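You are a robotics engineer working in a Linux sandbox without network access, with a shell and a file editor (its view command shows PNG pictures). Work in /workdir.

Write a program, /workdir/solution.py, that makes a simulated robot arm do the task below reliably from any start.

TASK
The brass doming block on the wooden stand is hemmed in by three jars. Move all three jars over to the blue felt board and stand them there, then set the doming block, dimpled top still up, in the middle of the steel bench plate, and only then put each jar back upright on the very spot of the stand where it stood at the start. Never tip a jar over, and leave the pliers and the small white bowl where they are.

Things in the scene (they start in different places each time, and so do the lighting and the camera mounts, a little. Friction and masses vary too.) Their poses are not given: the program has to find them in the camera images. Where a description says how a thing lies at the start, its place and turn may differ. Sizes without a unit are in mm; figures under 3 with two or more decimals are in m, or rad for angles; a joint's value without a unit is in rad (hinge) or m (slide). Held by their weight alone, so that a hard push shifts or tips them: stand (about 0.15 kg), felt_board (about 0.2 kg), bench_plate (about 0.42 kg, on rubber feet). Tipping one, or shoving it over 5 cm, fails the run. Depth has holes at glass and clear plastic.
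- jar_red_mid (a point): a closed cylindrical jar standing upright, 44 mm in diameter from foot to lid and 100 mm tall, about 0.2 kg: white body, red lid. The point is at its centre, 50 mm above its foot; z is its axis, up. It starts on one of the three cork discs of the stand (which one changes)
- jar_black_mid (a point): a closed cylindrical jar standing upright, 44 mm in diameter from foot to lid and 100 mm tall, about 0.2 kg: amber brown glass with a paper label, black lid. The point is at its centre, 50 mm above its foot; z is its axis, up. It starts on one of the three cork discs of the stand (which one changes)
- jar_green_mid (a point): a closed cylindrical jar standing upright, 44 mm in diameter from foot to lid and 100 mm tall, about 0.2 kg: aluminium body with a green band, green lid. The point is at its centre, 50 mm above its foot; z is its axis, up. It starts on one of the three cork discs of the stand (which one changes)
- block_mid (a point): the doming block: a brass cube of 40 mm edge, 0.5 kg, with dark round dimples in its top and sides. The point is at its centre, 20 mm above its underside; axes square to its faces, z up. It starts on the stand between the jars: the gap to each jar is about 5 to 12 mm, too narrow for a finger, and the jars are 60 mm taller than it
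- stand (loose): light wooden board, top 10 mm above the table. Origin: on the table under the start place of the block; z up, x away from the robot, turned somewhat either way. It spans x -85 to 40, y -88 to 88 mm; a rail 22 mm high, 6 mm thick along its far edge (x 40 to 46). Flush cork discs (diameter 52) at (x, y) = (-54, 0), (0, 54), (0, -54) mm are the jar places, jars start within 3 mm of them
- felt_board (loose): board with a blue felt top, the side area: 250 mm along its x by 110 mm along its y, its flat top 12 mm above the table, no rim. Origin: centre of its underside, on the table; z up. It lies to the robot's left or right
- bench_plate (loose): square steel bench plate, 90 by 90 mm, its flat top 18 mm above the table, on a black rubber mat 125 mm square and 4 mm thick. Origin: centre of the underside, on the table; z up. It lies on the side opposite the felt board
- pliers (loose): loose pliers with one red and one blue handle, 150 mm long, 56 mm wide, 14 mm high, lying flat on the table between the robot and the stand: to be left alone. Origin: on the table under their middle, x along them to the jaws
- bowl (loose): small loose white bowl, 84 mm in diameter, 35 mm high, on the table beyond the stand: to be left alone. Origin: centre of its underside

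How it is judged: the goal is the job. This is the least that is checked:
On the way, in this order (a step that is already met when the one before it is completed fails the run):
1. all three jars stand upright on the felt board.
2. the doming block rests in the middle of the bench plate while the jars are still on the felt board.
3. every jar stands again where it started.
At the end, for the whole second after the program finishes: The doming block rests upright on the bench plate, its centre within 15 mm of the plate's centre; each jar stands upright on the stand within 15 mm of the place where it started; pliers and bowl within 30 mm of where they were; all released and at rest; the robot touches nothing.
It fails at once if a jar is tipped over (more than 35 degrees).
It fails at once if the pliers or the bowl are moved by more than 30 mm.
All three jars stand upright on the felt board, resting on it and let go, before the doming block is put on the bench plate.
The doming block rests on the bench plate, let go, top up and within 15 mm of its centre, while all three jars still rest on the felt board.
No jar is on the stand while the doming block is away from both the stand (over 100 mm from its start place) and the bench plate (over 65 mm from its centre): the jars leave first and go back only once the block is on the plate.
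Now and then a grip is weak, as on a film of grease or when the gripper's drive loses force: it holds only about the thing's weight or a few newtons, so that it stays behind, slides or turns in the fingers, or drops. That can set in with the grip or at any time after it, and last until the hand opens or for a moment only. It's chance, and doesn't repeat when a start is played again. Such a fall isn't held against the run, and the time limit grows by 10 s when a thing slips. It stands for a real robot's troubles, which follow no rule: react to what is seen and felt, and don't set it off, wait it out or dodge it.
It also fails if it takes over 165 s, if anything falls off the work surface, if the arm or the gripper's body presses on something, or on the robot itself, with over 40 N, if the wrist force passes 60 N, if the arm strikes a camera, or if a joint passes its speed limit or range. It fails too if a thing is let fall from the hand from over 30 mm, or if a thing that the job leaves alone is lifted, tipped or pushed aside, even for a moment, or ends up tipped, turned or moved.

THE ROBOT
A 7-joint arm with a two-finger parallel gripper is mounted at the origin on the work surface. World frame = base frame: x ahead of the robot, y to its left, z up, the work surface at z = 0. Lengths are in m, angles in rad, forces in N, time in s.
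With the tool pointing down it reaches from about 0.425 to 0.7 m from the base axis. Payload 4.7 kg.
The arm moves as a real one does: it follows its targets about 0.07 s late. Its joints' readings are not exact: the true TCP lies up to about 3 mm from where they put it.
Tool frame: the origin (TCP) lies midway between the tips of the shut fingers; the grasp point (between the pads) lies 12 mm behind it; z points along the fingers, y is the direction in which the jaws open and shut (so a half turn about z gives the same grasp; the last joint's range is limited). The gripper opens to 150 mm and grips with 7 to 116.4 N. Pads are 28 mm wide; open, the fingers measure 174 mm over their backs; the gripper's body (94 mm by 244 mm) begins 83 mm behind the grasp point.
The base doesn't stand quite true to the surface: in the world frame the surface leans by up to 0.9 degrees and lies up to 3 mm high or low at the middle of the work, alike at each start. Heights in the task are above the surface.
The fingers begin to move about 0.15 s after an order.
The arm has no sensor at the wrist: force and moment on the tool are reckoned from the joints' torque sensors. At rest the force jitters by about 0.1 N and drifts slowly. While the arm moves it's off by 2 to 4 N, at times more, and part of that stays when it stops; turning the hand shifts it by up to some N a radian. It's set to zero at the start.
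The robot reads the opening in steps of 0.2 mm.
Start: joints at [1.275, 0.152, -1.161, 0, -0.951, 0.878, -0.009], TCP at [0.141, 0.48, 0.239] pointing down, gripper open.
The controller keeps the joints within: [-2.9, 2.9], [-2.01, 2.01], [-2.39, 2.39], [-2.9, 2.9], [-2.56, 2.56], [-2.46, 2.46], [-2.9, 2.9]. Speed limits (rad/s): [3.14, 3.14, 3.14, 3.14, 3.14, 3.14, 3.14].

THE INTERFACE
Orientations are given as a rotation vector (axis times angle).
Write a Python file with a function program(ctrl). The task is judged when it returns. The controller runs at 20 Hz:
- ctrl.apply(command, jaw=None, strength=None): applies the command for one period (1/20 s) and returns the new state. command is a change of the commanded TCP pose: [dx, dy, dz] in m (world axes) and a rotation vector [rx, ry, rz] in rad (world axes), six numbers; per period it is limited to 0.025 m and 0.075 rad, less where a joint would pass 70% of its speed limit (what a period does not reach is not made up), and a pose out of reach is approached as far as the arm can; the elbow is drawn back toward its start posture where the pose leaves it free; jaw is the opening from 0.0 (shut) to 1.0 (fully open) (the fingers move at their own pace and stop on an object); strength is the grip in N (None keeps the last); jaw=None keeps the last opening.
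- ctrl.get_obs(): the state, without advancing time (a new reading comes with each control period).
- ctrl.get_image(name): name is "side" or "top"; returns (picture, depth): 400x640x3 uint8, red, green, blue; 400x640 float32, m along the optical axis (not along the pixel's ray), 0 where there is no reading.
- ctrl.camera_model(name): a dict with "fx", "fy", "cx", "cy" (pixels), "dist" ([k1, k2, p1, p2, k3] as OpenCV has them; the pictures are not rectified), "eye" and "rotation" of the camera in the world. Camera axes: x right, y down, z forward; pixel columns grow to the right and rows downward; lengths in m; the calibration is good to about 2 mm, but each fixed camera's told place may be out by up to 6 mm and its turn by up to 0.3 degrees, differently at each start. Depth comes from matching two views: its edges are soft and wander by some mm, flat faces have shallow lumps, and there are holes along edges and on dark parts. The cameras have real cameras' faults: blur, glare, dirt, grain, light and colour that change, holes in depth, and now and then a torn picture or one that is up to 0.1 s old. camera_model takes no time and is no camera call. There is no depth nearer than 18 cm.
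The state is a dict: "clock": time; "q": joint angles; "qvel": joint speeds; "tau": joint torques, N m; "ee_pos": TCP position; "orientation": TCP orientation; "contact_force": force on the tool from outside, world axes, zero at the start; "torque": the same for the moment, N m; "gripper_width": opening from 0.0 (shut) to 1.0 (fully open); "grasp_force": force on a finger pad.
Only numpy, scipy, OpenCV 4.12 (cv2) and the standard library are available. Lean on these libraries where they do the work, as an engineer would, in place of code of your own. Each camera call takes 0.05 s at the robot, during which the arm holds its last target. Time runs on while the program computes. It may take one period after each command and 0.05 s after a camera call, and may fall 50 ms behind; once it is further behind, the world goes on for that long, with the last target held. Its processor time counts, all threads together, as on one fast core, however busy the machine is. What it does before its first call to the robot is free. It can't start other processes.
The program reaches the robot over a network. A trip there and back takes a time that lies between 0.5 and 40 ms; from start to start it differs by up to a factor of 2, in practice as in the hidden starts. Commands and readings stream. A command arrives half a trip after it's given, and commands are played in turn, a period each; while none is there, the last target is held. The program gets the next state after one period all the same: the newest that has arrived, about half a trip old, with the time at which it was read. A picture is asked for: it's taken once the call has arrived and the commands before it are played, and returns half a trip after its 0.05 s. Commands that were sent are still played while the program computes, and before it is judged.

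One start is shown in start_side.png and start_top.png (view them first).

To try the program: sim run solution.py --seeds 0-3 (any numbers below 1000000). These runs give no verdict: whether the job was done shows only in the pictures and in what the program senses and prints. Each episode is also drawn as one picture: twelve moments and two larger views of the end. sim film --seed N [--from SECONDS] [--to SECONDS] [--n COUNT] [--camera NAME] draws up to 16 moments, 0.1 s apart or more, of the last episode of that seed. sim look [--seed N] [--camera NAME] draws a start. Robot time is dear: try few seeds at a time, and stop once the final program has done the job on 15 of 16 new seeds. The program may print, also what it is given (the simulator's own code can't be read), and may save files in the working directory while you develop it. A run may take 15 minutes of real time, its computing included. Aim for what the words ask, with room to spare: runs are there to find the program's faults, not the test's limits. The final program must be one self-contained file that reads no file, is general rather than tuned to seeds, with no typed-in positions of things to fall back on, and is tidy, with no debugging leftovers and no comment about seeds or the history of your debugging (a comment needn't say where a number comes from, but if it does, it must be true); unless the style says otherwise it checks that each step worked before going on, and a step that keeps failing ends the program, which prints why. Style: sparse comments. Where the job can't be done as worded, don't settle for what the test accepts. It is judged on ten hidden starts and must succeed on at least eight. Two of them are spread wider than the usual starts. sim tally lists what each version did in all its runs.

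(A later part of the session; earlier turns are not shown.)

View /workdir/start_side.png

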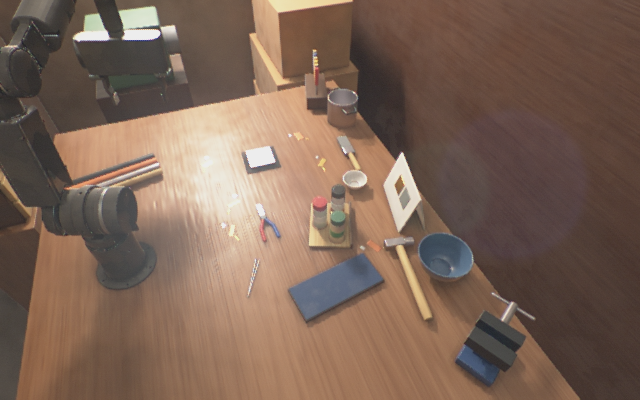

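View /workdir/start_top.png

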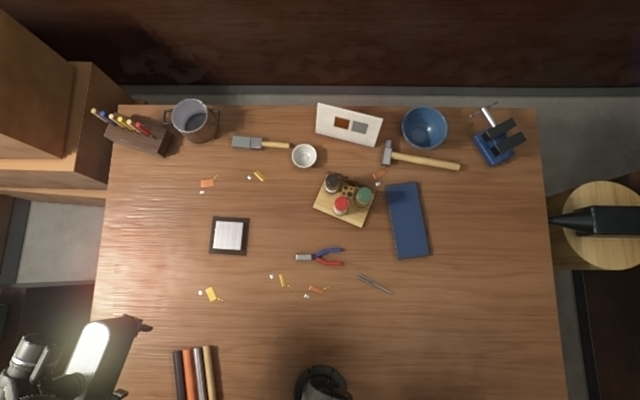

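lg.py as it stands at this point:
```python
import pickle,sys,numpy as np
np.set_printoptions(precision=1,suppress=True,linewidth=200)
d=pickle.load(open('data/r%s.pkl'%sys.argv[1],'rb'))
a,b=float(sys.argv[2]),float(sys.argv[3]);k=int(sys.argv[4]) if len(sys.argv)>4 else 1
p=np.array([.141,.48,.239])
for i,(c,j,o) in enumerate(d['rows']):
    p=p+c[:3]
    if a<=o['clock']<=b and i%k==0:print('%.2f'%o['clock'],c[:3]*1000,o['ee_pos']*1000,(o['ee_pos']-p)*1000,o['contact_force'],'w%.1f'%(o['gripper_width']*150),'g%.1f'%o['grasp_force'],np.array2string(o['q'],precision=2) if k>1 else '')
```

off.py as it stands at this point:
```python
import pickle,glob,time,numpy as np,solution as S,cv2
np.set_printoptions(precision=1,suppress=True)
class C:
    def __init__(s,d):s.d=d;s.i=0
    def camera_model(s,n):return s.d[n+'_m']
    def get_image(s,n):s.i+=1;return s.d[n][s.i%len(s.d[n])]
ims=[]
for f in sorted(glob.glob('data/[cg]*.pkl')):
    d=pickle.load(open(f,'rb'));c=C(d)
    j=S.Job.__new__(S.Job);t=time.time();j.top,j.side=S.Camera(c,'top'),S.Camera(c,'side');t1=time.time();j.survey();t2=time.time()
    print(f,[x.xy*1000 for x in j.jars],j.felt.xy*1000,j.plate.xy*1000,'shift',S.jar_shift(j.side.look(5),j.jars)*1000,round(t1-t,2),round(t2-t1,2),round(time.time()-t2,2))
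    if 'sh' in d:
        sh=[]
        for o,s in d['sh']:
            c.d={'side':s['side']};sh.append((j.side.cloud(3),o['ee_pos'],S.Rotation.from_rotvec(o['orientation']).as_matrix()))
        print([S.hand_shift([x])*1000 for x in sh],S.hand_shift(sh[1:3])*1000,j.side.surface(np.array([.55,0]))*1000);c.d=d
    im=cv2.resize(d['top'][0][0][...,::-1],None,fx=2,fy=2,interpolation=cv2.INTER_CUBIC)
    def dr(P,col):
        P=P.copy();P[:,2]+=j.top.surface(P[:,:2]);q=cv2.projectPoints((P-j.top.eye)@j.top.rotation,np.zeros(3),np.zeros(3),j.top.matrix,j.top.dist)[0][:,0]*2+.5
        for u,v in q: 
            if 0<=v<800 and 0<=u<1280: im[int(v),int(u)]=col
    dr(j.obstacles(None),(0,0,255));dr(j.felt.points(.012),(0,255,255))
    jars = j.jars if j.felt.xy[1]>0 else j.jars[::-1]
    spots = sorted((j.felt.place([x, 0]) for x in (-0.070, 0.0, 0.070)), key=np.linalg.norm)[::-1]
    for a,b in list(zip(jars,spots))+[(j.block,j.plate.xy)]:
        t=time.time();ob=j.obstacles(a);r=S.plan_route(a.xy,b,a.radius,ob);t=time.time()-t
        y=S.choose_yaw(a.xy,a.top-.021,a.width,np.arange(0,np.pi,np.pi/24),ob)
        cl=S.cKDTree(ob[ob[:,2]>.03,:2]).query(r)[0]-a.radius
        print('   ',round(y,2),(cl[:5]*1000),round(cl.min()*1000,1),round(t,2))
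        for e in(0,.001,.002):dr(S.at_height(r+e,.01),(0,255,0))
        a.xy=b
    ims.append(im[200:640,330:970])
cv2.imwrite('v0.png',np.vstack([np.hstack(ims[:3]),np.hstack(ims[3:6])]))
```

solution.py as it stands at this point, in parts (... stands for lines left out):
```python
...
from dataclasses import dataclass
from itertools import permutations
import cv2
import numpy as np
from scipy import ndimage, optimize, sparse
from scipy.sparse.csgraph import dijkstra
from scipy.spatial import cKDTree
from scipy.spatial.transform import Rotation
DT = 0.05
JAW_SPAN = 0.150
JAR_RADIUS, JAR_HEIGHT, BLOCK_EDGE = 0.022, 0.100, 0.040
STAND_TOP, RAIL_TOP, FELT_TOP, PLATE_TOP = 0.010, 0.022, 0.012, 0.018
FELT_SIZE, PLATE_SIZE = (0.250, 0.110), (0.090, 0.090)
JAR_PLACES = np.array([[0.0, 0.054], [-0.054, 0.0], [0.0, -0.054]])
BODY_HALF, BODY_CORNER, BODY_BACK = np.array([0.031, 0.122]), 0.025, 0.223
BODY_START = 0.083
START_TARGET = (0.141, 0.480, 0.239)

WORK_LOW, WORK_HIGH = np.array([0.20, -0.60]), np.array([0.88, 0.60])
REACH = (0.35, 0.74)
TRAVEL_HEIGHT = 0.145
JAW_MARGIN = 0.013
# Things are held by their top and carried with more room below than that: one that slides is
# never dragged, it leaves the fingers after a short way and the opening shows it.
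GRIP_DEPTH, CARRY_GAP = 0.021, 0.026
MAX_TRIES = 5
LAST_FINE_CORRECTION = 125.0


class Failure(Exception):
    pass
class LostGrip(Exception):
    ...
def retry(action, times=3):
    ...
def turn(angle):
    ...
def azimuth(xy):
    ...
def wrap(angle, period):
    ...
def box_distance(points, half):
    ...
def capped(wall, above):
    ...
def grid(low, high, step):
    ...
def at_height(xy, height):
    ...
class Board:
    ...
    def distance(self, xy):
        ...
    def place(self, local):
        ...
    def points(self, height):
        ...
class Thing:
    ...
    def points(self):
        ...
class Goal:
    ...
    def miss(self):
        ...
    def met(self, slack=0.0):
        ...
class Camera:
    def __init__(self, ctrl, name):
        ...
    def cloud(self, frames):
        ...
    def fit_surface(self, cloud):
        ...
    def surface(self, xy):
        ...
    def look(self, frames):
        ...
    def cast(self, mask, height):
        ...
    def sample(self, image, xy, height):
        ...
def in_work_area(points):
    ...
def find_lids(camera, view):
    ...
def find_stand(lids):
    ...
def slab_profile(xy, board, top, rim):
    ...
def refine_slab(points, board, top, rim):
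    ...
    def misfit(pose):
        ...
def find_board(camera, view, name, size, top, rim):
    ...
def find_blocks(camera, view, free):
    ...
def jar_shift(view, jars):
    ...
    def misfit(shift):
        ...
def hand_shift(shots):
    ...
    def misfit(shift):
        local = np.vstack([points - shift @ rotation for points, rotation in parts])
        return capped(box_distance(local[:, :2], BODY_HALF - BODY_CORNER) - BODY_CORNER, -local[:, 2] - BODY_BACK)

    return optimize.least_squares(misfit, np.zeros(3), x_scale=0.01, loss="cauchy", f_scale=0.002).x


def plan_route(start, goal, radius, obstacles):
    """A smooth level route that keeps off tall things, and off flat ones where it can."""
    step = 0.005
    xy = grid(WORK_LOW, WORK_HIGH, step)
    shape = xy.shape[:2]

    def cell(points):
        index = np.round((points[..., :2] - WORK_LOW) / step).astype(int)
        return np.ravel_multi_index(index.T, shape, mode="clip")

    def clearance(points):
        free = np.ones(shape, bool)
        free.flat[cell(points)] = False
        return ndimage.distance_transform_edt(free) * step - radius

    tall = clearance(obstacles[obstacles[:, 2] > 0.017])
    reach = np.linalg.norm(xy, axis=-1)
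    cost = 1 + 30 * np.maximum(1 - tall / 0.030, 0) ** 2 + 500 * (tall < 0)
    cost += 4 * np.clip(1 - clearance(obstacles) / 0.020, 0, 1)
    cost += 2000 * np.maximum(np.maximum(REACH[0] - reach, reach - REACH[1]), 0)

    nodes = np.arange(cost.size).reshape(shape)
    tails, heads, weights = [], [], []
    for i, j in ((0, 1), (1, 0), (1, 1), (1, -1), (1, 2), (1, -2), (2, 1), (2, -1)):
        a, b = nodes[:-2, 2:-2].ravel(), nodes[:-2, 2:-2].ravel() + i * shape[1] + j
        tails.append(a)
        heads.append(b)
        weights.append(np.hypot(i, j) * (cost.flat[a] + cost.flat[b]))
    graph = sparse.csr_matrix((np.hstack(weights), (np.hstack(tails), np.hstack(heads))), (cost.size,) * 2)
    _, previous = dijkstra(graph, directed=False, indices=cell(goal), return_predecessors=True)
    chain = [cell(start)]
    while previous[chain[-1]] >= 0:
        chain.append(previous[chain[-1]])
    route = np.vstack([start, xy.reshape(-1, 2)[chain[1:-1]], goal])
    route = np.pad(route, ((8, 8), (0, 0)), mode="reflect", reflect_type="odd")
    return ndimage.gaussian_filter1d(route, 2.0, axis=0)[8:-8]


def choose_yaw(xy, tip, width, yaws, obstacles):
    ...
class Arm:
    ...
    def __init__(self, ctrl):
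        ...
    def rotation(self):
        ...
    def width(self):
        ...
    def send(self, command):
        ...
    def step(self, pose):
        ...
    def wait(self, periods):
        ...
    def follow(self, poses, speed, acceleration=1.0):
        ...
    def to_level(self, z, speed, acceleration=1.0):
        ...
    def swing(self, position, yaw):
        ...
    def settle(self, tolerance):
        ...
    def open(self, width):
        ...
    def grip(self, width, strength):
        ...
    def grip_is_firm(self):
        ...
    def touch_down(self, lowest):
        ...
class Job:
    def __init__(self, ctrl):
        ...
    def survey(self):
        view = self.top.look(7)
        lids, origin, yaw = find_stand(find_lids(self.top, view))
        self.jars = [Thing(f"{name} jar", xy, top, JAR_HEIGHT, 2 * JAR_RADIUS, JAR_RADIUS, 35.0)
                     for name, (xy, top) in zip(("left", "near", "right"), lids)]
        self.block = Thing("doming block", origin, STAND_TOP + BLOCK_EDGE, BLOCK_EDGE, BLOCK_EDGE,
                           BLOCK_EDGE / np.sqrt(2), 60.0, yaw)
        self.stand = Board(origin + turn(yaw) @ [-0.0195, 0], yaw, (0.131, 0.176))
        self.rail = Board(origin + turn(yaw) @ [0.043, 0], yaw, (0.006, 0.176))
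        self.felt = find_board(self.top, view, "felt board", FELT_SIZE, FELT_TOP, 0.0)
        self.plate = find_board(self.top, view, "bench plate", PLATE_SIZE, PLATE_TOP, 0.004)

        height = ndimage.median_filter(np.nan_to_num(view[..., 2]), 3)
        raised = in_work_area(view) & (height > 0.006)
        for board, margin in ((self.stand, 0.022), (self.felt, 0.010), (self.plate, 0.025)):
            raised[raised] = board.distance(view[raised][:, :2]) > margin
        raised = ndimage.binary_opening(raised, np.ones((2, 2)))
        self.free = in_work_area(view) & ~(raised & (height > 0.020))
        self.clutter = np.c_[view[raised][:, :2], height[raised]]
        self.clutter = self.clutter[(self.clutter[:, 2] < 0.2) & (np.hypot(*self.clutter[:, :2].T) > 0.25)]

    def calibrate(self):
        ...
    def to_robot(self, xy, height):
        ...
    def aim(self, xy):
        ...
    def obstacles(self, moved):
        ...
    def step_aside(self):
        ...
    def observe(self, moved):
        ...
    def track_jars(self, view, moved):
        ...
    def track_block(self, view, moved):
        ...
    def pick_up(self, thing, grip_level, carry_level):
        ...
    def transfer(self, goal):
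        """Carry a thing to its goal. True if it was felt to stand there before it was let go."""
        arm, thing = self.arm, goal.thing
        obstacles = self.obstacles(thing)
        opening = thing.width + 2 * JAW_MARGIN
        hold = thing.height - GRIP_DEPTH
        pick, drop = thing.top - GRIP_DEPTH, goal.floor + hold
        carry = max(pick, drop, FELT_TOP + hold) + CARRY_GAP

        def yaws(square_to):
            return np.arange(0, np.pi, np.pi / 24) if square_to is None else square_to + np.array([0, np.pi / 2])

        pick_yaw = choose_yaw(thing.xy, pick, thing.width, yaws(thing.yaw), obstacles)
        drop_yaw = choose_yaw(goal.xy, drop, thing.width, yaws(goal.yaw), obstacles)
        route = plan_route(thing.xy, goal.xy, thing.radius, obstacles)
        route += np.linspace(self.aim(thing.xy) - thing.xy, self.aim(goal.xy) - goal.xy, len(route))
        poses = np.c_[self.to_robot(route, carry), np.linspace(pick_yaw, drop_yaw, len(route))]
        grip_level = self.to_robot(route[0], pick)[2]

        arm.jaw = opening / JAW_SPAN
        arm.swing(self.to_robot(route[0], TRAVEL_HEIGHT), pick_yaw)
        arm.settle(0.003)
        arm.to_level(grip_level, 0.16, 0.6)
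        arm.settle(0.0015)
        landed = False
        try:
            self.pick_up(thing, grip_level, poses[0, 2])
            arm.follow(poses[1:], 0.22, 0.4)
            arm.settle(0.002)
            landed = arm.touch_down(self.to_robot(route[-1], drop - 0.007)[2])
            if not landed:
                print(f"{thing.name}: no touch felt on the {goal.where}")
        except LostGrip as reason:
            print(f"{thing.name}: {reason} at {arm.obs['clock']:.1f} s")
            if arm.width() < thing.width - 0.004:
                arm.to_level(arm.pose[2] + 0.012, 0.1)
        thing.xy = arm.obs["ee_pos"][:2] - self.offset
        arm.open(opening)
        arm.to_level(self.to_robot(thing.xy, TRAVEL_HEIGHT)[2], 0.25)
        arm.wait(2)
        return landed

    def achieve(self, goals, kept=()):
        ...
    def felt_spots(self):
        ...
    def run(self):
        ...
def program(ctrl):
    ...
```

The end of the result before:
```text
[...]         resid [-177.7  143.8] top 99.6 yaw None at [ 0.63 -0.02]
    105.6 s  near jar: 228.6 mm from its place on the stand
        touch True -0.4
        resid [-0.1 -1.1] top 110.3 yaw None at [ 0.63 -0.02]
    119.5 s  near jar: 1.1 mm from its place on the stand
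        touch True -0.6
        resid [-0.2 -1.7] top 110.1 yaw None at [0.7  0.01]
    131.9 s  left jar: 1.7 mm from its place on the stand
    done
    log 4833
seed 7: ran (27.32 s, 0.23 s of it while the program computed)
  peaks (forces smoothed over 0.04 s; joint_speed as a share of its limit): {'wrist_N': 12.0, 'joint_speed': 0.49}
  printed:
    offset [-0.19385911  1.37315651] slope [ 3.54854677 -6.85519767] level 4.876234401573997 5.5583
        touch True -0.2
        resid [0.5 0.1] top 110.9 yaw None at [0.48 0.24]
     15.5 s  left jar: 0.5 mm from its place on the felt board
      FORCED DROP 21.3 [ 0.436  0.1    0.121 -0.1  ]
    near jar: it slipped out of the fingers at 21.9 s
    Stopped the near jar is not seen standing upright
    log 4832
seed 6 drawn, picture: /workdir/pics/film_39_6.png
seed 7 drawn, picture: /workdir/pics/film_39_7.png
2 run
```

```bash
cd /workdir; python3 lg.py 4832 21.2 23.4; sim film --seed 7 --from 21.3 --to 23.2 --n 16
```

View /workdir/pics/film_39_7.png

```text
21.20 [-2.9  4.  -0. ] [449.9  78.4 122.3] [ 4.9 -5.4  1.3] [ 1.  -6.7  2.9] w43.5 g35.0 
21.25 [-3.   4.8 -0. ] [446.8  81.8 121.9] [ 4.8 -6.8  1. ] [ 0.2 -5.   1.2] w43.5 g35.0 
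21.30 [-3.1  5.3 -0. ] [443.7  85.9 121.6] [ 4.8 -7.9  0.8] [-0.8 -4.5  1.2] w43.5 g35.0 
21.35 [-3.2  5.9 -0.1] [440.6  90.8 121.4] [ 4.9 -9.   0.6] [-0.  -4.5 -0.2] w43.5 g35.0 
21.40 [-3.3  6.3 -0.1] [437.5  96.2 121.2] [ 5.  -9.9  0.5] [ 0.8 -5.6  2.7] w43.5 g35.0 
21.45 [-3.4  6.7 -0.1] [434.2 102.1 121.1] [  5.1 -10.6   0.4] [ 0.6 -4.2  2.3] w43.5 g35.0 
21.50 [-3.5  7.  -0.1] [430.9 108.5 121. ] [  5.3 -11.2   0.3] [ 0.2 -4.2  1.4] w44.1 g2.0 
21.55 [-3.5  7.2 -0.1] [427.6 115.2 121.1] [  5.4 -11.6   0.5] [ 0.2 -4.7  3.2] w44.9 g0.0 
21.60 [-3.4  7.3 -0.1] [424.4 122.3 121.2] [  5.6 -11.8   0.7] [-0.4 -3.6  3. ] w45.3 g0.0 
21.65 [-3.2  7.3 -0.1] [420.9 129.5 121.2] [  5.3 -11.9   0.7] [-0.3 -3.9  2.1] w45.5 g0.0 
21.70 [-2.9  7.3 -0.1] [417.4 136.8 121.1] [  4.8 -11.9   0.7] [-0.6 -4.6  3.2] w44.7 g0.0 
21.75 [-2.4  7.1 -0.1] [414.3 144.2 121.1] [  4.  -11.7   0.7] [ 0.4 -3.8  2.5] w38.0 g0.0 
21.80 [-1.5  4.3  0. ] [411.4 151.5 121. ] [ 2.6 -8.6  0.7] [ 0.1 -4.8  2.7] w28.6 g0.0 
21.85 [-0.7  2.1  0. ] [408.8 158.5 121. ] [ 0.8 -3.8  0.7] [ 0.9 -3.1  2.6] w18.2 g0.0 
21.90 [0.  0.  0.4] [406.2 165.  121. ] [-1.8  2.7  0.3] [ 1.  -4.4  2.7] w7.8 g0.0 
21.95 [0.  0.  2.1] [404.1 170.1 121.1] [-3.9  7.8 -1.8] [-3.3  5.3  2.5] w2.7 g0.0 
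22.00 [0.  0.  3.5] [404.9 167.8 121. ] [-3.1  5.6 -5.3] [ 0.1 -1.5  2.6] w1.0 g0.0 
22.05 [0.  0.  3.5] [405.4 165.2 121. ] [-2.6  3.  -8.8] [ 0.8 -0.6  2. ] w0.4 g0.0 
22.10 [0.  0.  2.1] [403.9 162.  122.2] [-4.1 -0.2 -9.7] [ 0.6 -2.7 -0.9] w0.4 g0.0 
22.15 [0.  0.  0.4] [402.  162.  125.7] [-6.1 -0.3 -6.6] [ 0.3 -5.1  0.3] w0.4 g0.0 
22.20 [0. 0. 0.] [401.6 162.9 128.8] [-6.4  0.7 -3.5] [-2.3 -1.4  2.8] w0.4 g0.0 
22.25 [0. 0. 0.] [403.3 164.2 130.2] [-4.8  2.  -2.1] [-0.8 -0.8  3.6] w0.4 g0.0 
22.30 [0. 0. 0.] [404.9 164.9 130.5] [-3.1  2.6 -1.8] [-1.  -3.1  2.6] w0.4 g0.0 
22.35 [0. 0. 0.] [406.2 165.2 130.8] [-1.9  2.9 -1.5] [-0.8 -4.   3.1] w1.2 g0.0 
22.40 [0. 0. 0.] [406.8 165.2 131.2] [-1.3  2.9 -1.2] [-0.4 -3.4  3.2] w8.0 g0.0 
22.45 [0. 0. 0.] [407.  165.1 131.4] [-1.   2.8 -0.9] [-0.8 -3.1  3. ] w17.3 g0.0 
22.50 [0. 0. 0.] [407.1 164.9 131.6] [-1.   2.7 -0.8] [-0.3 -3.2  3. ] w27.8 g0.0 
22.55 [0. 0. 0.] [406.9 164.7 131.7] [-1.1  2.5 -0.6] [-1.  -2.7  2.7] w38.6 g0.0 
22.60 [0. 0. 0.] [406.9 164.6 131.8] [-1.2  2.4 -0.5] [-0.7 -2.6  2.6] w49.6 g0.0 
22.65 [0. 0. 0.] [406.8 164.5 131.9] [-1.3  2.3 -0.4] [-0.3 -1.9  2.5] w60.6 g0.0 
22.70 [0. 0. 0.] [406.8 164.4 132. ] [-1.3  2.2 -0.3] [ 0.1 -1.7  2.2] w66.7 g0.0 
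22.75 [0. 0. 0.] [406.7 164.4 132.1] [-1.3  2.2 -0.2] [ 0.1 -2.   2.2] w68.8 g0.0 
22.80 [0.  0.  0.4] [406.7 164.3 132.1] [-1.4  2.1 -0.6] [ 0.2 -2.1  2.3] w69.6 g0.0 
22.85 [0.  0.  1.9] [406.6 164.3 132.2] [-1.4  2.1 -2.5] [ 0.4 -2.   1.8] w69.8 g0.0 
22.90 [0.  0.  3.6] [406.5 164.3 132.6] [-1.6  2.  -5.5] [ 0.  -2.1  2.1] w70.0 g0.0 
22.95 [0.  0.  4.2] [406.1 164.1 134.3] [-2.   1.8 -8.1] [-0.3 -3.1  0.6] w70.0 g0.0 
23.00 [0.  0.  3.6] [405.9 164.  137.7] [-2.1  1.8 -8.2] [-0.4 -2.5  1. ] w70.0 g0.0 
23.05 [0.  0.  1.9] [406.6 164.  142.3] [-1.4  1.7 -5.6] [-1.4 -2.6  1.6] w70.0 g0.0 
23.10 [0.  0.  0.4] [407.5 164.  146.3] [-0.5  1.7 -1.9] [-0.3 -3.1  3.5] w70.0 g0.0 
23.15 [0. 0. 0.] [408.  164.  148.5] [-0.1  1.8  0.3] [-0.  -1.7  2.8] w70.0 g0.0 
23.20 [0. 0. 0.] [407.7 164.  148.9] [-0.3  1.7  0.6] [ 0.2 -1.7  1.9] w70.0 g0.0 
23.25 [-0.   0.1  0. ] [407.1 163.7 148.5] [-0.9  1.3  0.3] [ 0.2 -2.2  0.6] w70.0 g0.0 
23.30 [-0.1  0.7  0. ] [407.  163.6 148.7] [-0.9  0.5  0.4] [ 0.2 -2.6  0.8] w70.0 g0.0 
23.35 [-0.3  1.9  0.1] [407.1 163.7 148.8] [-0.5 -1.3  0.3] [ 0.8 -2.7  0.9] w70.0 g0.0 
23.40 [-0.6  3.4  0.2] [406.9 163.6 148.6] [-0.1 -4.8 -0. ] [-0.9 -2.3  0.2] w70.0 g0.0 
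picture: /workdir/pics/part_1_7.png
```

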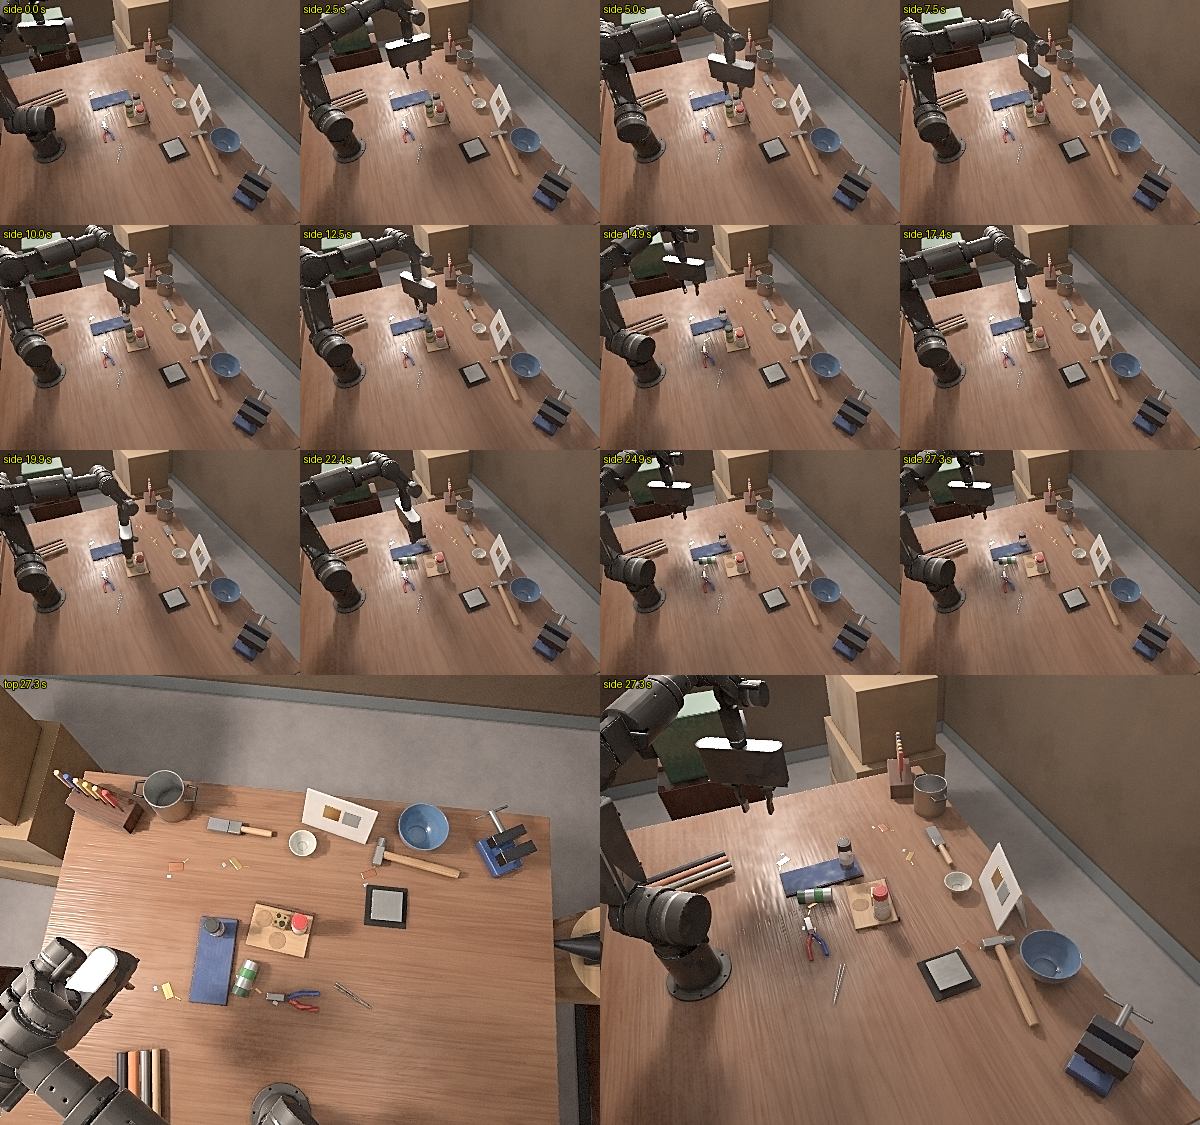

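```bash
cd /workdir; python3 - <<'E'
s=open('solution.py').read()
def rep(a,b):
    global s
    assert s.count(a)==1,a
    s=s.replace(a,b)
rep("BODY_START = 0.083","BODY_START = 0.095")
rep('''def plan_route(start, goal, radius, obstacles):
    """A smooth level route that keeps off tall things, and off flat ones where it can."""''','''def plan_route(start, goal, radius, obstacles, boards):
    """A smooth level route that keeps off tall things, and where it can off flat ones and board edges."""''')
rep('''    cost += 2000 *''','''    cost += sum(5 * np.exp(-((board.distance(xy) - 0.008) / 0.018) ** 2) for board in boards)
    cost += 2000 *''')
rep("thing.radius, obstacles)","thing.radius, obstacles, (self.stand, self.felt, self.plate))")
open('solution.py','w').write(s)
E
sed -i 's/a.radius,ob)/a.radius,ob,(j.stand,j.felt,j.plate))/' off.py; python3 off.py | grep '^   '
cat > rtail.py <<'E'
def program(ctrl):
    a=Arm(ctrl)
    for r,z in((.72,.145),(.76,.145),(.79,.145),(.82,.145),(.5,.145),(.32,.145),(.32,.09),(.29,.09)):
        a.swing(np.r_[turn(.75)@[r,0],z],.75); a.wait(12); print(r,z,((a.obs['ee_pos']-a.pose[:3])*1000).round(1),a.obs['q'].round(2))
E
cat solution.py rtail.py > per.py; sim run per.py --seeds 20
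cat solution.py devtail.py ex0.py > dev.py; for s in 11 14 20 27; do sim run dev.py --seeds $s > o$s.txt & done; wait; cat o11.txt o14.txt o20.txt o27.txt | grep -v 'from its'
```

View /workdir/v0.png

```text
    0.26 [11.  17.1 22.9 28.5 33.8] 11.0 0.05
    -0.0 [12.6 16.9 20.5 23.2 24.7] 12.6 0.04
    -0.0 [11.7 15.3 18.6 21.6 23.9] 11.7 0.04
    0.13 [263.8 266.  269.  273.3 278.8] 237.4 0.04
    -0.0 [13.9 19.4 24.6 29.7 34.7] 13.9 0.03
    0.13 [12.  16.7 20.9 24.3 26.5] 12.0 0.03
    0.26 [13.3 17.1 20.5 23.3 25. ] 13.3 0.03
    0.13 [301.6 306.5 311.6 316.9 322.3] 287.2 0.03
    0.52 [11.6 19.2 27.2 35.6 44.5] 11.6 0.03
    -0.0 [10.  14.6 18.7 22.  24.3] 10.0 0.03
    -0.13 [10.7 14.9 18.7 21.9 24.1] 10.7 0.03
    0.39 [130.6 135.  139.5 144.1 148.7] 130.6 0.03
    0.0 [12.8 17.1 21.6 26.9 33. ] 12.8 0.03
    -0.65 [10.7 16.  20.7 24.5 27.7] 10.7 0.03
    -0.13 [12.4 16.9 20.8 23.6 25.2] 12.4 0.03
    -0.39 [176.6 181.2 185.8 190.6 195.5] 176.6 0.03
    0.39 [12.6 19.6 26.6 33.6 40.2] 12.6 0.03
    0.13 [11.3 15.2 19.1 22.5 25.1] 11.3 0.04
    0.13 [11.8 15.7 19.4 22.7 25.3] 11.8 0.03
    0.26 [134.4 139.2 144.4 150.4 157.3] 134.4 0.04
    -0.39 [11.7 18.9 26.3 34.4 42.9] 11.7 0.03
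    0.13 [12.4 17.  21.  24.3 26.6] 12.4 0.03
    0.13 [12.4 17.4 21.5 24.2 25.3] 12.4 0.03
    -0.26 [188.1 193.3 198.1 202.3 205.8] 188.1 0.03
seed 20: ran (12.02 s)
  peaks (forces smoothed over 0.04 s; joint_speed as a share of its limit): {'wrist_N': 6.33, 'joint_speed': 0.69}
  printed:
    0.72 0.145 [ 0.3 -0.1 -1.6] [ 0.74  0.83 -0.53  0.   -0.63  1.16 -0.01]
    0.76 0.145 [ 0.6  0.  -0.3] [ 0.74  1.01 -0.27 -0.   -0.47  1.39 -0.01]
    0.79 0.145 [-2.9 -3.3 -1.1] [ 0.74  1.24 -0.01 -0.   -0.03  1.87 -0.01]
    0.82 0.145 [-17.7 -16.7  -7.1] [ 0.74  1.25 -0.   -0.   -0.    1.87 -0.01]
    0.5 0.145 [-18.5 -17.9  -7.7] [ 0.74  0.   -1.62 -0.   -0.56  0.94 -0.01]
    0.32 0.145 [-19.7 -19.2 -10.2] [ 0.73 -0.5  -1.97 -0.   -0.91  0.75 -0.02]
    0.32 0.09 [-19.3 -18.2  -9.2] [ 0.73 -0.46 -2.06  0.   -0.92  0.6  -0.02]
    0.29 0.09 [-18.1 -17.1  -7.2] [ 0.73 -0.55 -2.1   0.   -1.01  0.56 -0.02]
seed 20 drawn, picture: /workdir/pics/film_40_20.png
1 run
seed 11: ran (108.79 s, 0.73 s of it while the program computed)
  peaks (forces smoothed over 0.04 s; joint_speed as a share of its limit): {'wrist_N': 14.41, 'joint_speed': 0.49}
  printed:
    offset [ 6.74162629 -0.92118195] slope [-0.18289849 -6.25586649] level 7.298510052724639 7.2833
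        touch True -0.7
        resid [-0.5 -0.5] top 111.4 yaw None at [0.61 0.31]
        touch True -0.5
        resid [0.3 2. ] top 112.6 yaw None at [0.55 0.31]
        touch True -1.8
        resid [ 1.3 -1. ] top 111.6 yaw None at [0.48 0.31]
        touch True 1.0
        resid [-0.8 -1.2] top 56.9 yaw 1.5267502577903438 at [ 0.51 -0.38]
        touch True -0.3
        resid [-1.9  1.2] top 109.5 yaw None at [ 0.59 -0.09]
        touch True -0.2
        resid [-1.2 -1.4] top 109.0 yaw None at [ 0.58 -0.01]
        touch True -0.5
        resid [-0.7  0. ] top 109.0 yaw None at [ 0.66 -0.01]
    done
    log 11761
seed 11 drawn, picture: /workdir/pics/film_44_11.png
1 run
seed 14: ran (115.04 s, 0.63 s of it while the program computed)
  peaks (forces smoothed over 0.04 s; joint_speed as a share of its limit): {'wrist_N': 13.39, 'joint_speed': 0.49}
  printed:
    offset [ 2.3583505  -7.27917904] slope [ 2.1463673  -7.77634705] level 6.044525936316143 6.9667
        touch True -1.1
        resid [1.  0.4] top 113.0 yaw None at [ 0.47 -0.38]
        touch True 0.4
        resid [-1.8  0.3] top 113.7 yaw None at [ 0.4  -0.37]
        touch True -1.1
        resid [ 1.6 -0.3] top 111.6 yaw None at [ 0.34 -0.36]
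        touch True 1.5
        resid [-2.1 -2.9] top 57.1 yaw -0.04094934229041193 at [0.57 0.27]
        touch True 0.1
        resid [-0.4 -0.7] top 109.8 yaw None at [0.63 0.09]
        touch True 1.6
        resid [-0.1  0.2] top 110.5 yaw None at [0.63 0.01]
        touch True 1.7
        resid [0.8 0.7] top 108.9 yaw None at [0.7 0. ]
    done
    log 11752
seed 14 drawn, picture: /workdir/pics/film_41_14.png
1 run
seed 20: ran (103.72 s, 0.77 s of it while the program computed)
  peaks (forces smoothed over 0.04 s; joint_speed as a share of its limit): {'wrist_N': 13.59, 'joint_speed': 0.49}
  printed:
    offset [-1.40662731  3.29241008] slope [  1.3315543  -10.14578662] level 7.749694688334541 7.125
        touch True -0.8
        resid [ 0.2 -1.1] top 112.0 yaw None at [ 0.51 -0.33]
        touch True -0.7
        resid [-0.9  0.9] top 112.1 yaw None at [ 0.44 -0.33]
        touch True -2.0
        resid [-0.   1.5] top 111.1 yaw None at [ 0.38 -0.33]
        touch True 0.6
        resid [0.8 0.2] top 57.8 yaw 1.6759216855401877 at [0.45 0.18]
        touch True 1.6
        resid [ 0.8 -1.3] top 110.1 yaw None at [ 0.72 -0.01]
        touch True 1.7
        resid [-1.2  1.5] top 111.0 yaw None at [ 0.66 -0.06]
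        touch True 0.7
        resid [0.5 0.5] top 110.0 yaw None at [ 0.71 -0.12]
    done
    log 11756
seed 20 drawn, picture: /workdir/pics/film_42_20.png
1 run
seed 27: ran (106.94 s, 0.87 s of it while the program computed)
  peaks (forces smoothed over 0.04 s; joint_speed as a share of its limit): {'wrist_N': 15.12, 'joint_speed': 0.49}
  printed:
    offset [ 1.81674524 -0.41732642] slope [ 1.04580843 -9.9607904 ] level 5.707813765939057 6.7
        touch True -0.2
        resid [ 0.  -0.9] top 112.8 yaw None at [0.49 0.3 ]
        touch True 0.1
        resid [-1.2 -2.7] top 112.5 yaw None at [0.43 0.3 ]
        touch True -1.1
        resid [2.2 0.2] top 111.6 yaw None at [0.36 0.29]
        touch True -1.4
        resid [ 4.3 -1.6] top 56.0 yaw 0.2352791314459971 at [ 0.53 -0.39]
        touch True 1.4
        resid [-1.  -1.9] top 108.1 yaw None at [0.71 0.02]
        touch True 1.6
        resid [ 0.1 -0.8] top 109.1 yaw None at [0.64 0.05]
        touch True 1.2
        resid [ 2.  -0.6] top 108.9 yaw None at [0.67 0.12]
    done
    log 11755
seed 27 drawn, picture: /workdir/pics/film_43_27.png
1 run
```

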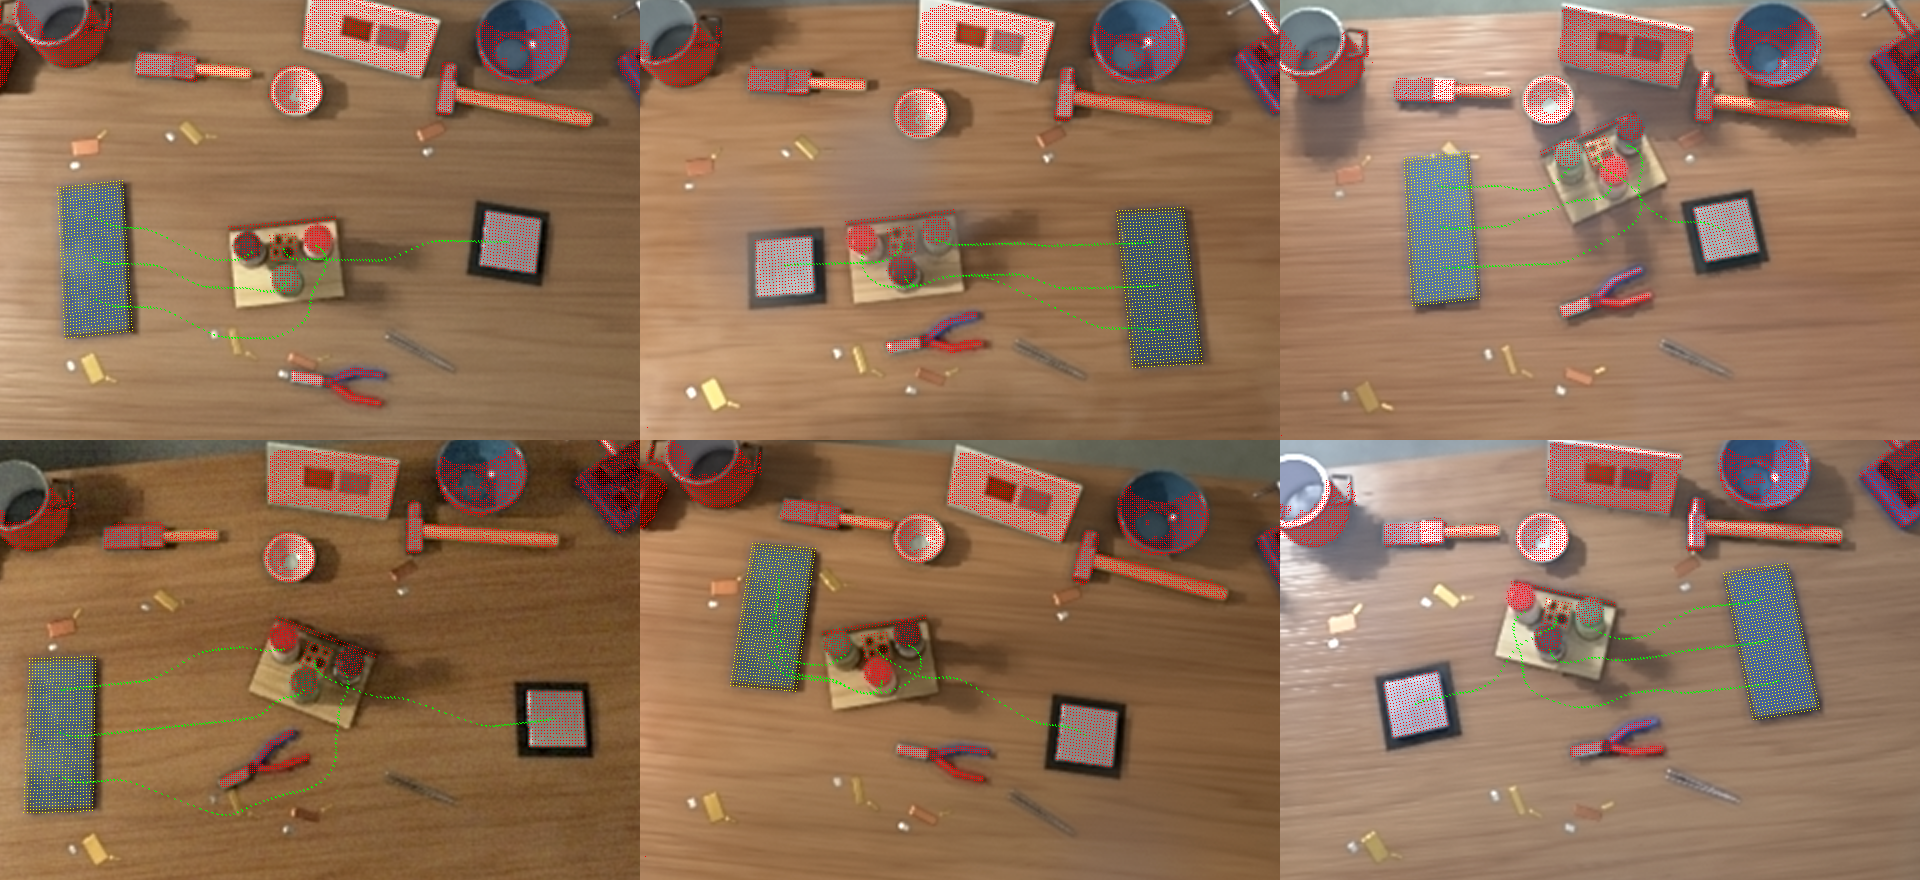

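```bash
cd /workdir; sed -i 's/(board.distance(xy) - 0.008) \/ 0.018/(board.distance(xy) - 0.010) \/ 0.014/; s/1 - tall \/ 0.030/1 - tall \/ 0.027/; s/GRIP_DEPTH, CARRY_GAP = 0.021, 0.026/GRIP_DEPTH, CARRY_GAP = 0.019, 0.027/' solution.py
python3 off.py >/dev/null
cat > bl.py <<'E'
import pickle,glob,numpy as np,solution as S
class C:
    def __init__(s,d):s.d=d;s.i=0
    def camera_model(s,n):return s.d[n+'_m']
    def get_image(s,n):s.i+=1;return s.d['ims'][s.i-1][2:]
rs=S.refine_slab;mis=[]
def r(*a):
    x=rs(*a);mis.append(round(float(x[1])*1000,1));return x
S.refine_slab=r
for f in glob.glob('data/r117*.pkl'):
    c=C(pickle.load(open(f,'rb')));cam=S.Camera(c,'top')
    for k in range(6):
        v=cam.look(3);mis.clear()
        free=S.in_work_area(v)&(v[...,0]<.74)
        for xy,t in S.find_lids(cam,v): free&=np.linalg.norm(v[...,:2]-xy,axis=-1)>.032
        print([(x.round(3),round(float(t),3),round(float(S.wrap(y,np.pi/2)),2)) for x,t,y in S.find_blocks(cam,v,free)],mis)
E
python3 bl.py
cat > ex3.py <<'E'
def EXTRA(j,L):
    a=j.arm; gr=a.grip; op=a.open; ap=L.apply; st=dict(n=0,weak=1e9)
    def grip(w,s):
        st['n']+=1
        if st['n']==2: st['weak']=0
        gr(w,s)
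        if st['n'] in(4,6): st['weak']=a.obs['clock']+.4
    def opn(w): st['weak']=1e9; op(w)
    def apply(c,jaw=None,strength=None): return ap(c,jaw,12. if a.obs['clock']>st['weak'] else strength)
    a.grip=grip; a.open=opn; L.apply=apply
E
cat solution.py devtail.py ex3.py > dev.py; sim run dev.py --seeds 7
```

View /workdir/v0.png

```text
[(array([ 0.626, -0.048]), 0.05, 0.63)] [1.9, 1.8, 1.9]
[(array([ 0.626, -0.048]), 0.05, 0.67)] [1.1, 1.1, 1.1]
[(array([ 0.513, -0.383]), 0.057, -0.04)] [1.0, 1.0, 1.0]
[(array([ 0.513, -0.382]), 0.057, -0.08)] [1.3, 1.3, 1.3]
[(array([ 0.513, -0.382]), 0.057, -0.03)] [1.1, 1.1, 1.1]
[(array([ 0.514, -0.382]), 0.057, -0.06)] [1.1, 1.1, 1.1]
[(array([0.67 , 0.043]), 0.049, -0.71)] [1.7, 1.7, 1.6]
[(array([0.67 , 0.043]), 0.051, -0.72)] [1.5, 1.4, 1.4]
[(array([0.571, 0.271]), 0.057, -0.04)] [1.4, 1.4, 1.4]
[(array([0.572, 0.272]), 0.058, -0.07)] [1.2, 1.2, 1.2]
[(array([0.571, 0.272]), 0.058, -0.06)] [1.3, 1.3, 1.3]
[(array([0.571, 0.271]), 0.057, -0.08)] [1.2, 1.2, 1.2]
[(array([ 0.71 , -0.062]), 0.05, -0.08)] [2.2, 2.3, 2.3]
[(array([ 0.71 , -0.061]), 0.051, -0.07)] [1.7, 1.6, 1.6]
[(array([0.45 , 0.178]), 0.058, 0.11)] [1.8, 1.8, 1.8]
[(array([0.45 , 0.179]), 0.058, 0.03)] [1.8, 1.8, 1.8]
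[(array([0.451, 0.178]), 0.058, 0.08)] [1.7, 1.6, 1.6]
[(array([0.451, 0.178]), 0.058, 0.13)] [1.9, 1.9, 1.9]
[(array([0.691, 0.066]), 0.049, 0.45)] [1.8, 1.7, 1.9]
[(array([0.69 , 0.066]), 0.048, 0.43)] [1.5, 1.5, 1.5]
[(array([ 0.531, -0.389]), 0.056, 0.24)] [1.3, 1.3, 1.3]
[(array([ 0.532, -0.389]), 0.057, 0.22)] [1.4, 1.4, 1.4]
[(array([ 0.531, -0.389]), 0.057, 0.2)] [1.3, 1.3, 1.3]
[(array([ 0.531, -0.389]), 0.056, 0.25)] [1.4, 1.4, 1.4]
seed 7: ran (109.87 s, 0.8 s of it while the program computed)
  peaks (forces smoothed over 0.04 s; joint_speed as a share of its limit): {'wrist_N': 15.16, 'joint_speed': 0.49}
  printed:
    offset [0.67757082 1.08573726] slope [ 3.57808818 -6.92650377] level 4.899349016789957 5.5833
        touch True 0.1
        resid [ 0.  -0.2] top 110.1 yaw None at [0.48 0.24]
     15.6 s  left jar: 0.2 mm from its place on the felt board
    near jar: weak grip at 19.9 s
        touch True 0.5
        resid [-0.2  1. ] top 111.2 yaw None at [0.41 0.24]
     29.3 s  near jar: 1.0 mm from its place on the felt board
        touch False -5.8
    right jar: weak grip at 36.2 s
        touch True 0.2
        resid [-0.3  0.1] top 111.4 yaw None at [0.35 0.24]
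     45.7 s  right jar: 0.3 mm from its place on the felt board
    doming block: it slipped out of the fingers at 51.5 s
        resid [-84.  310.8] top 49.1 yaw 1.3688418776464117 at [ 0.6  -0.25]
     55.6 s  doming block: 322.0 mm from its place on the bench plate
        touch True -0.7
        resid [0.9 1.9] top 57.1 yaw 0.01409099385168532 at [ 0.6  -0.25]
     70.0 s  doming block: 2.1 mm from its place on the bench plate
        touch True -0.8
        resid [-1.   0.3] top 110.0 yaw None at [0.51 0.  ]
     84.6 s  right jar: 1.1 mm from its place on the stand
        touch True -0.2
        resid [-1.5 -0.1] top 110.3 yaw None at [0.47 0.07]
     97.1 s  near jar: 1.5 mm from its place on the stand
        touch True -1.2
        resid [-0.7  1.4] top 110.1 yaw None at [0.53 0.11]
    108.2 s  left jar: 1.6 mm from its place on the stand
    done
    log 21628
seed 7 drawn, picture: /workdir/pics/film_45_7.png
1 run
```

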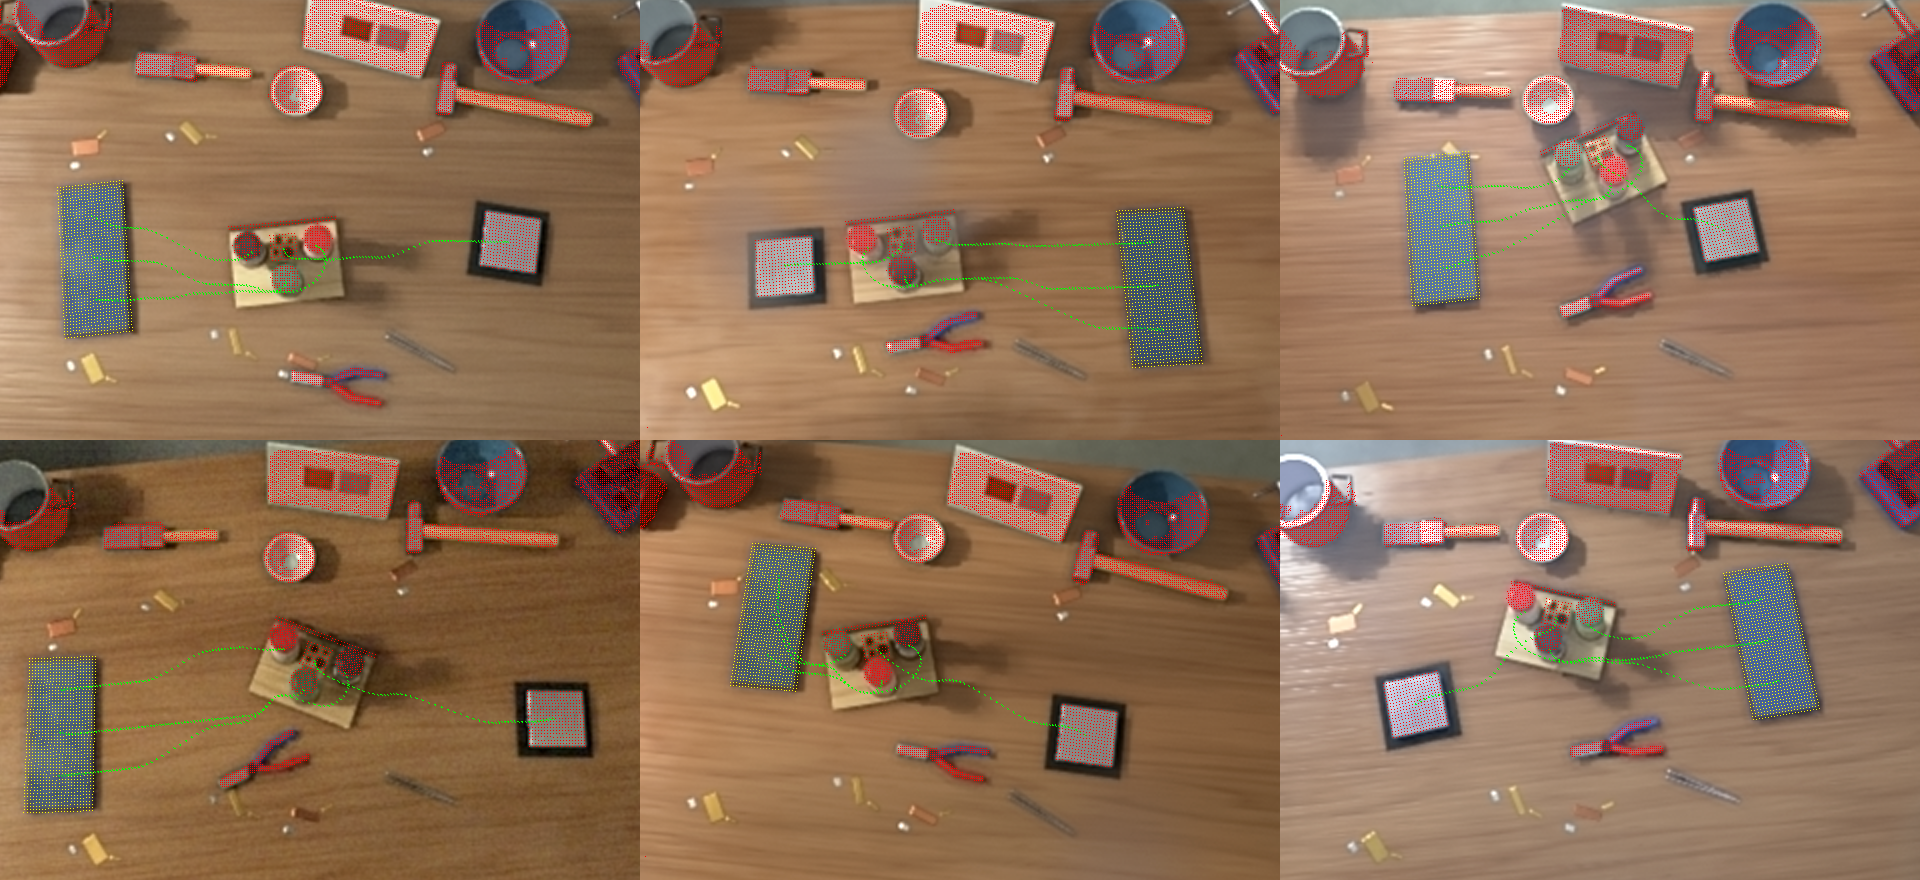

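```bash
cd /workdir; sed -i 's/JAR_RADIUS, 35.0)/JAR_RADIUS, 45.0)/; s/np.sqrt(2), 60.0, yaw/np.sqrt(2), 85.0, yaw/' solution.py; sim run solution.py --seeds 100-107
```

```text
seed 100: ran (107.33 s, 0.6 s of it while the program computed)
  peaks (forces smoothed over 0.04 s; joint_speed as a share of its limit): {'wrist_N': 14.02, 'joint_speed': 0.49}
  printed:
     18.1 s  left jar: 0.6 mm from its place on the felt board
     31.7 s  near jar: 1.3 mm from its place on the felt board
     46.8 s  right jar: 0.5 mm from its place on the felt board
     60.4 s  doming block: 1.6 mm from its place on the bench plate
     77.9 s  right jar: 4.1 mm from its place on the stand
     92.5 s  near jar: 2.3 mm from its place on the stand
    105.8 s  left jar: 2.0 mm from its place on the stand
    Done: the block is on the bench plate and the jars are back in their places.
seed 101: ran (101.37 s, 0.64 s of it while the program computed)
  peaks (forces smoothed over 0.04 s; joint_speed as a share of its limit): {'wrist_N': 14.55, 'joint_speed': 0.49}
  printed:
     18.3 s  right jar: 1.9 mm from its place on the felt board
     30.8 s  near jar: 1.6 mm from its place on the felt board
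     44.4 s  left jar: 0.1 mm from its place on the felt board
     59.1 s  doming block: 3.9 mm from its place on the bench plate
     75.3 s  left jar: 1.8 mm from its place on the stand
     88.3 s  near jar: 1.0 mm from its place on the stand
     99.8 s  right jar: 1.3 mm from its place on the stand
    Done: the block is on the bench plate and the jars are back in their places.
seed 102: ran (110.17 s, 0.59 s of it while the program computed)
  peaks (forces smoothed over 0.04 s; joint_speed as a share of its limit): {'wrist_N': 14.11, 'joint_speed': 0.49}
  printed:
     19.4 s  right jar: 1.1 mm from its place on the felt board
     33.6 s  near jar: 2.0 mm from its place on the felt board
     48.9 s  left jar: 1.3 mm from its place on the felt board
     63.1 s  doming block: 1.3 mm from its place on the bench plate
     80.6 s  left jar: 0.6 mm from its place on the stand
     95.4 s  near jar: 1.8 mm from its place on the stand
    108.6 s  right jar: 1.0 mm from its place on the stand
    Done: the block is on the bench plate and the jars are back in their places.
seed 103: ran (116.31 s, 0.57 s of it while the program computed)
  peaks (forces smoothed over 0.04 s; joint_speed as a share of its limit): {'wrist_N': 15.66, 'joint_speed': 0.49}
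  printed:
     20.1 s  left jar: 0.5 mm from its place on the felt board
     35.6 s  near jar: 0.6 mm from its place on the felt board
     52.4 s  right jar: 2.8 mm from its place on the felt board
     66.6 s  doming block: 2.0 mm from its place on the bench plate
     84.8 s  right jar: 0.7 mm from its place on the stand
    100.7 s  near jar: 1.3 mm from its place on the stand
    114.7 s  left jar: 0.8 mm from its place on the stand
    Done: the block is on the bench plate and the jars are back in their places.
seed 104: ran (107.79 s, 0.63 s of it while the program computed)
  peaks (forces smoothed over 0.04 s; joint_speed as a share of its limit): {'wrist_N': 13.13, 'joint_speed': 0.49}
  printed:
     18.8 s  right jar: 1.7 mm from its place on the felt board
     32.4 s  near jar: 0.8 mm from its place on the felt board
     47.8 s  left jar: 3.1 mm from its place on the felt board
     62.6 s  doming block: 3.3 mm from its place on the bench plate
     79.8 s  left jar: 1.9 mm from its place on the stand
     93.8 s  near jar: 1.2 mm from its place on the stand
    106.2 s  right jar: 1.7 mm from its place on the stand
    Done: the block is on the bench plate and the jars are back in their places.
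seed 105: ran (93.72 s, 0.62 s of it while the program computed)
  peaks (forces smoothed over 0.04 s; joint_speed as a share of its limit): {'wrist_N': 14.11, 'joint_speed': 0.49}
  printed:
     16.9 s  left jar: 0.8 mm from its place on the felt board
     28.9 s  near jar: 1.2 mm from its place on the felt board
     41.6 s  right jar: 0.5 mm from its place on the felt board
     54.6 s  doming block: 0.5 mm from its place on the bench plate
     68.7 s  right jar: 0.8 mm from its place on the stand
     81.1 s  near jar: 1.7 mm from its place on the stand
     92.1 s  left jar: 1.5 mm from its place on the stand
    Done: the block is on the bench plate and the jars are back in their places.
seed 106: ran (103.6 s, 0.39 s of it while the program computed)
  peaks (forces smoothed over 0.04 s; joint_speed as a share of its limit): {'wrist_N': 13.55, 'joint_speed': 0.49}
  printed:
     17.9 s  left jar: 1.0 mm from its place on the felt board
     31.3 s  near jar: 2.2 mm from its place on the felt board
     45.3 s  right jar: 3.9 mm from its place on the felt board
     60.5 s  doming block: 0.6 mm from its place on the bench plate
     76.4 s  right jar: 0.8 mm from its place on the stand
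     90.2 s  near jar: 2.6 mm from its place on the stand
    102.0 s  left jar: 0.9 mm from its place on the stand
    Done: the block is on the bench plate and the jars are back in their places.
seed 107: ran (106.5 s, 0.69 s of it while the program computed)
  peaks (forces smoothed over 0.04 s; joint_speed as a share of its limit): {'wrist_N': 14.12, 'joint_speed': 0.49}
  printed:
     18.8 s  right jar: 0.5 mm from its place on the felt board
     32.8 s  near jar: 1.6 mm from its place on the felt board
     47.9 s  left jar: 0.7 mm from its place on the felt board
     61.7 s  doming block: 3.3 mm from its place on the bench plate
     78.5 s  left jar: 1.7 mm from its place on the stand
     92.5 s  near jar: 2.1 mm from its place on the stand
    104.9 s  right jar: 0.9 mm from its place on the stand
    Done: the block is on the bench plate and the jars are back in their places.
seed 100 drawn, picture: /workdir/pics/film_53_100.png
seed 101 drawn, picture: /workdir/pics/film_53_101.png
seed 102 drawn, picture: /workdir/pics/film_53_102.png
seed 103 drawn, picture: /workdir/pics/film_53_103.png
seed 104 drawn, picture: /workdir/pics/film_53_104.png
seed 105 drawn, picture: /workdir/pics/film_53_105.png
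seed 106 drawn, picture: /workdir/pics/film_53_106.png
seed 107 drawn, picture: /workdir/pics/film_53_107.png
8 run
```

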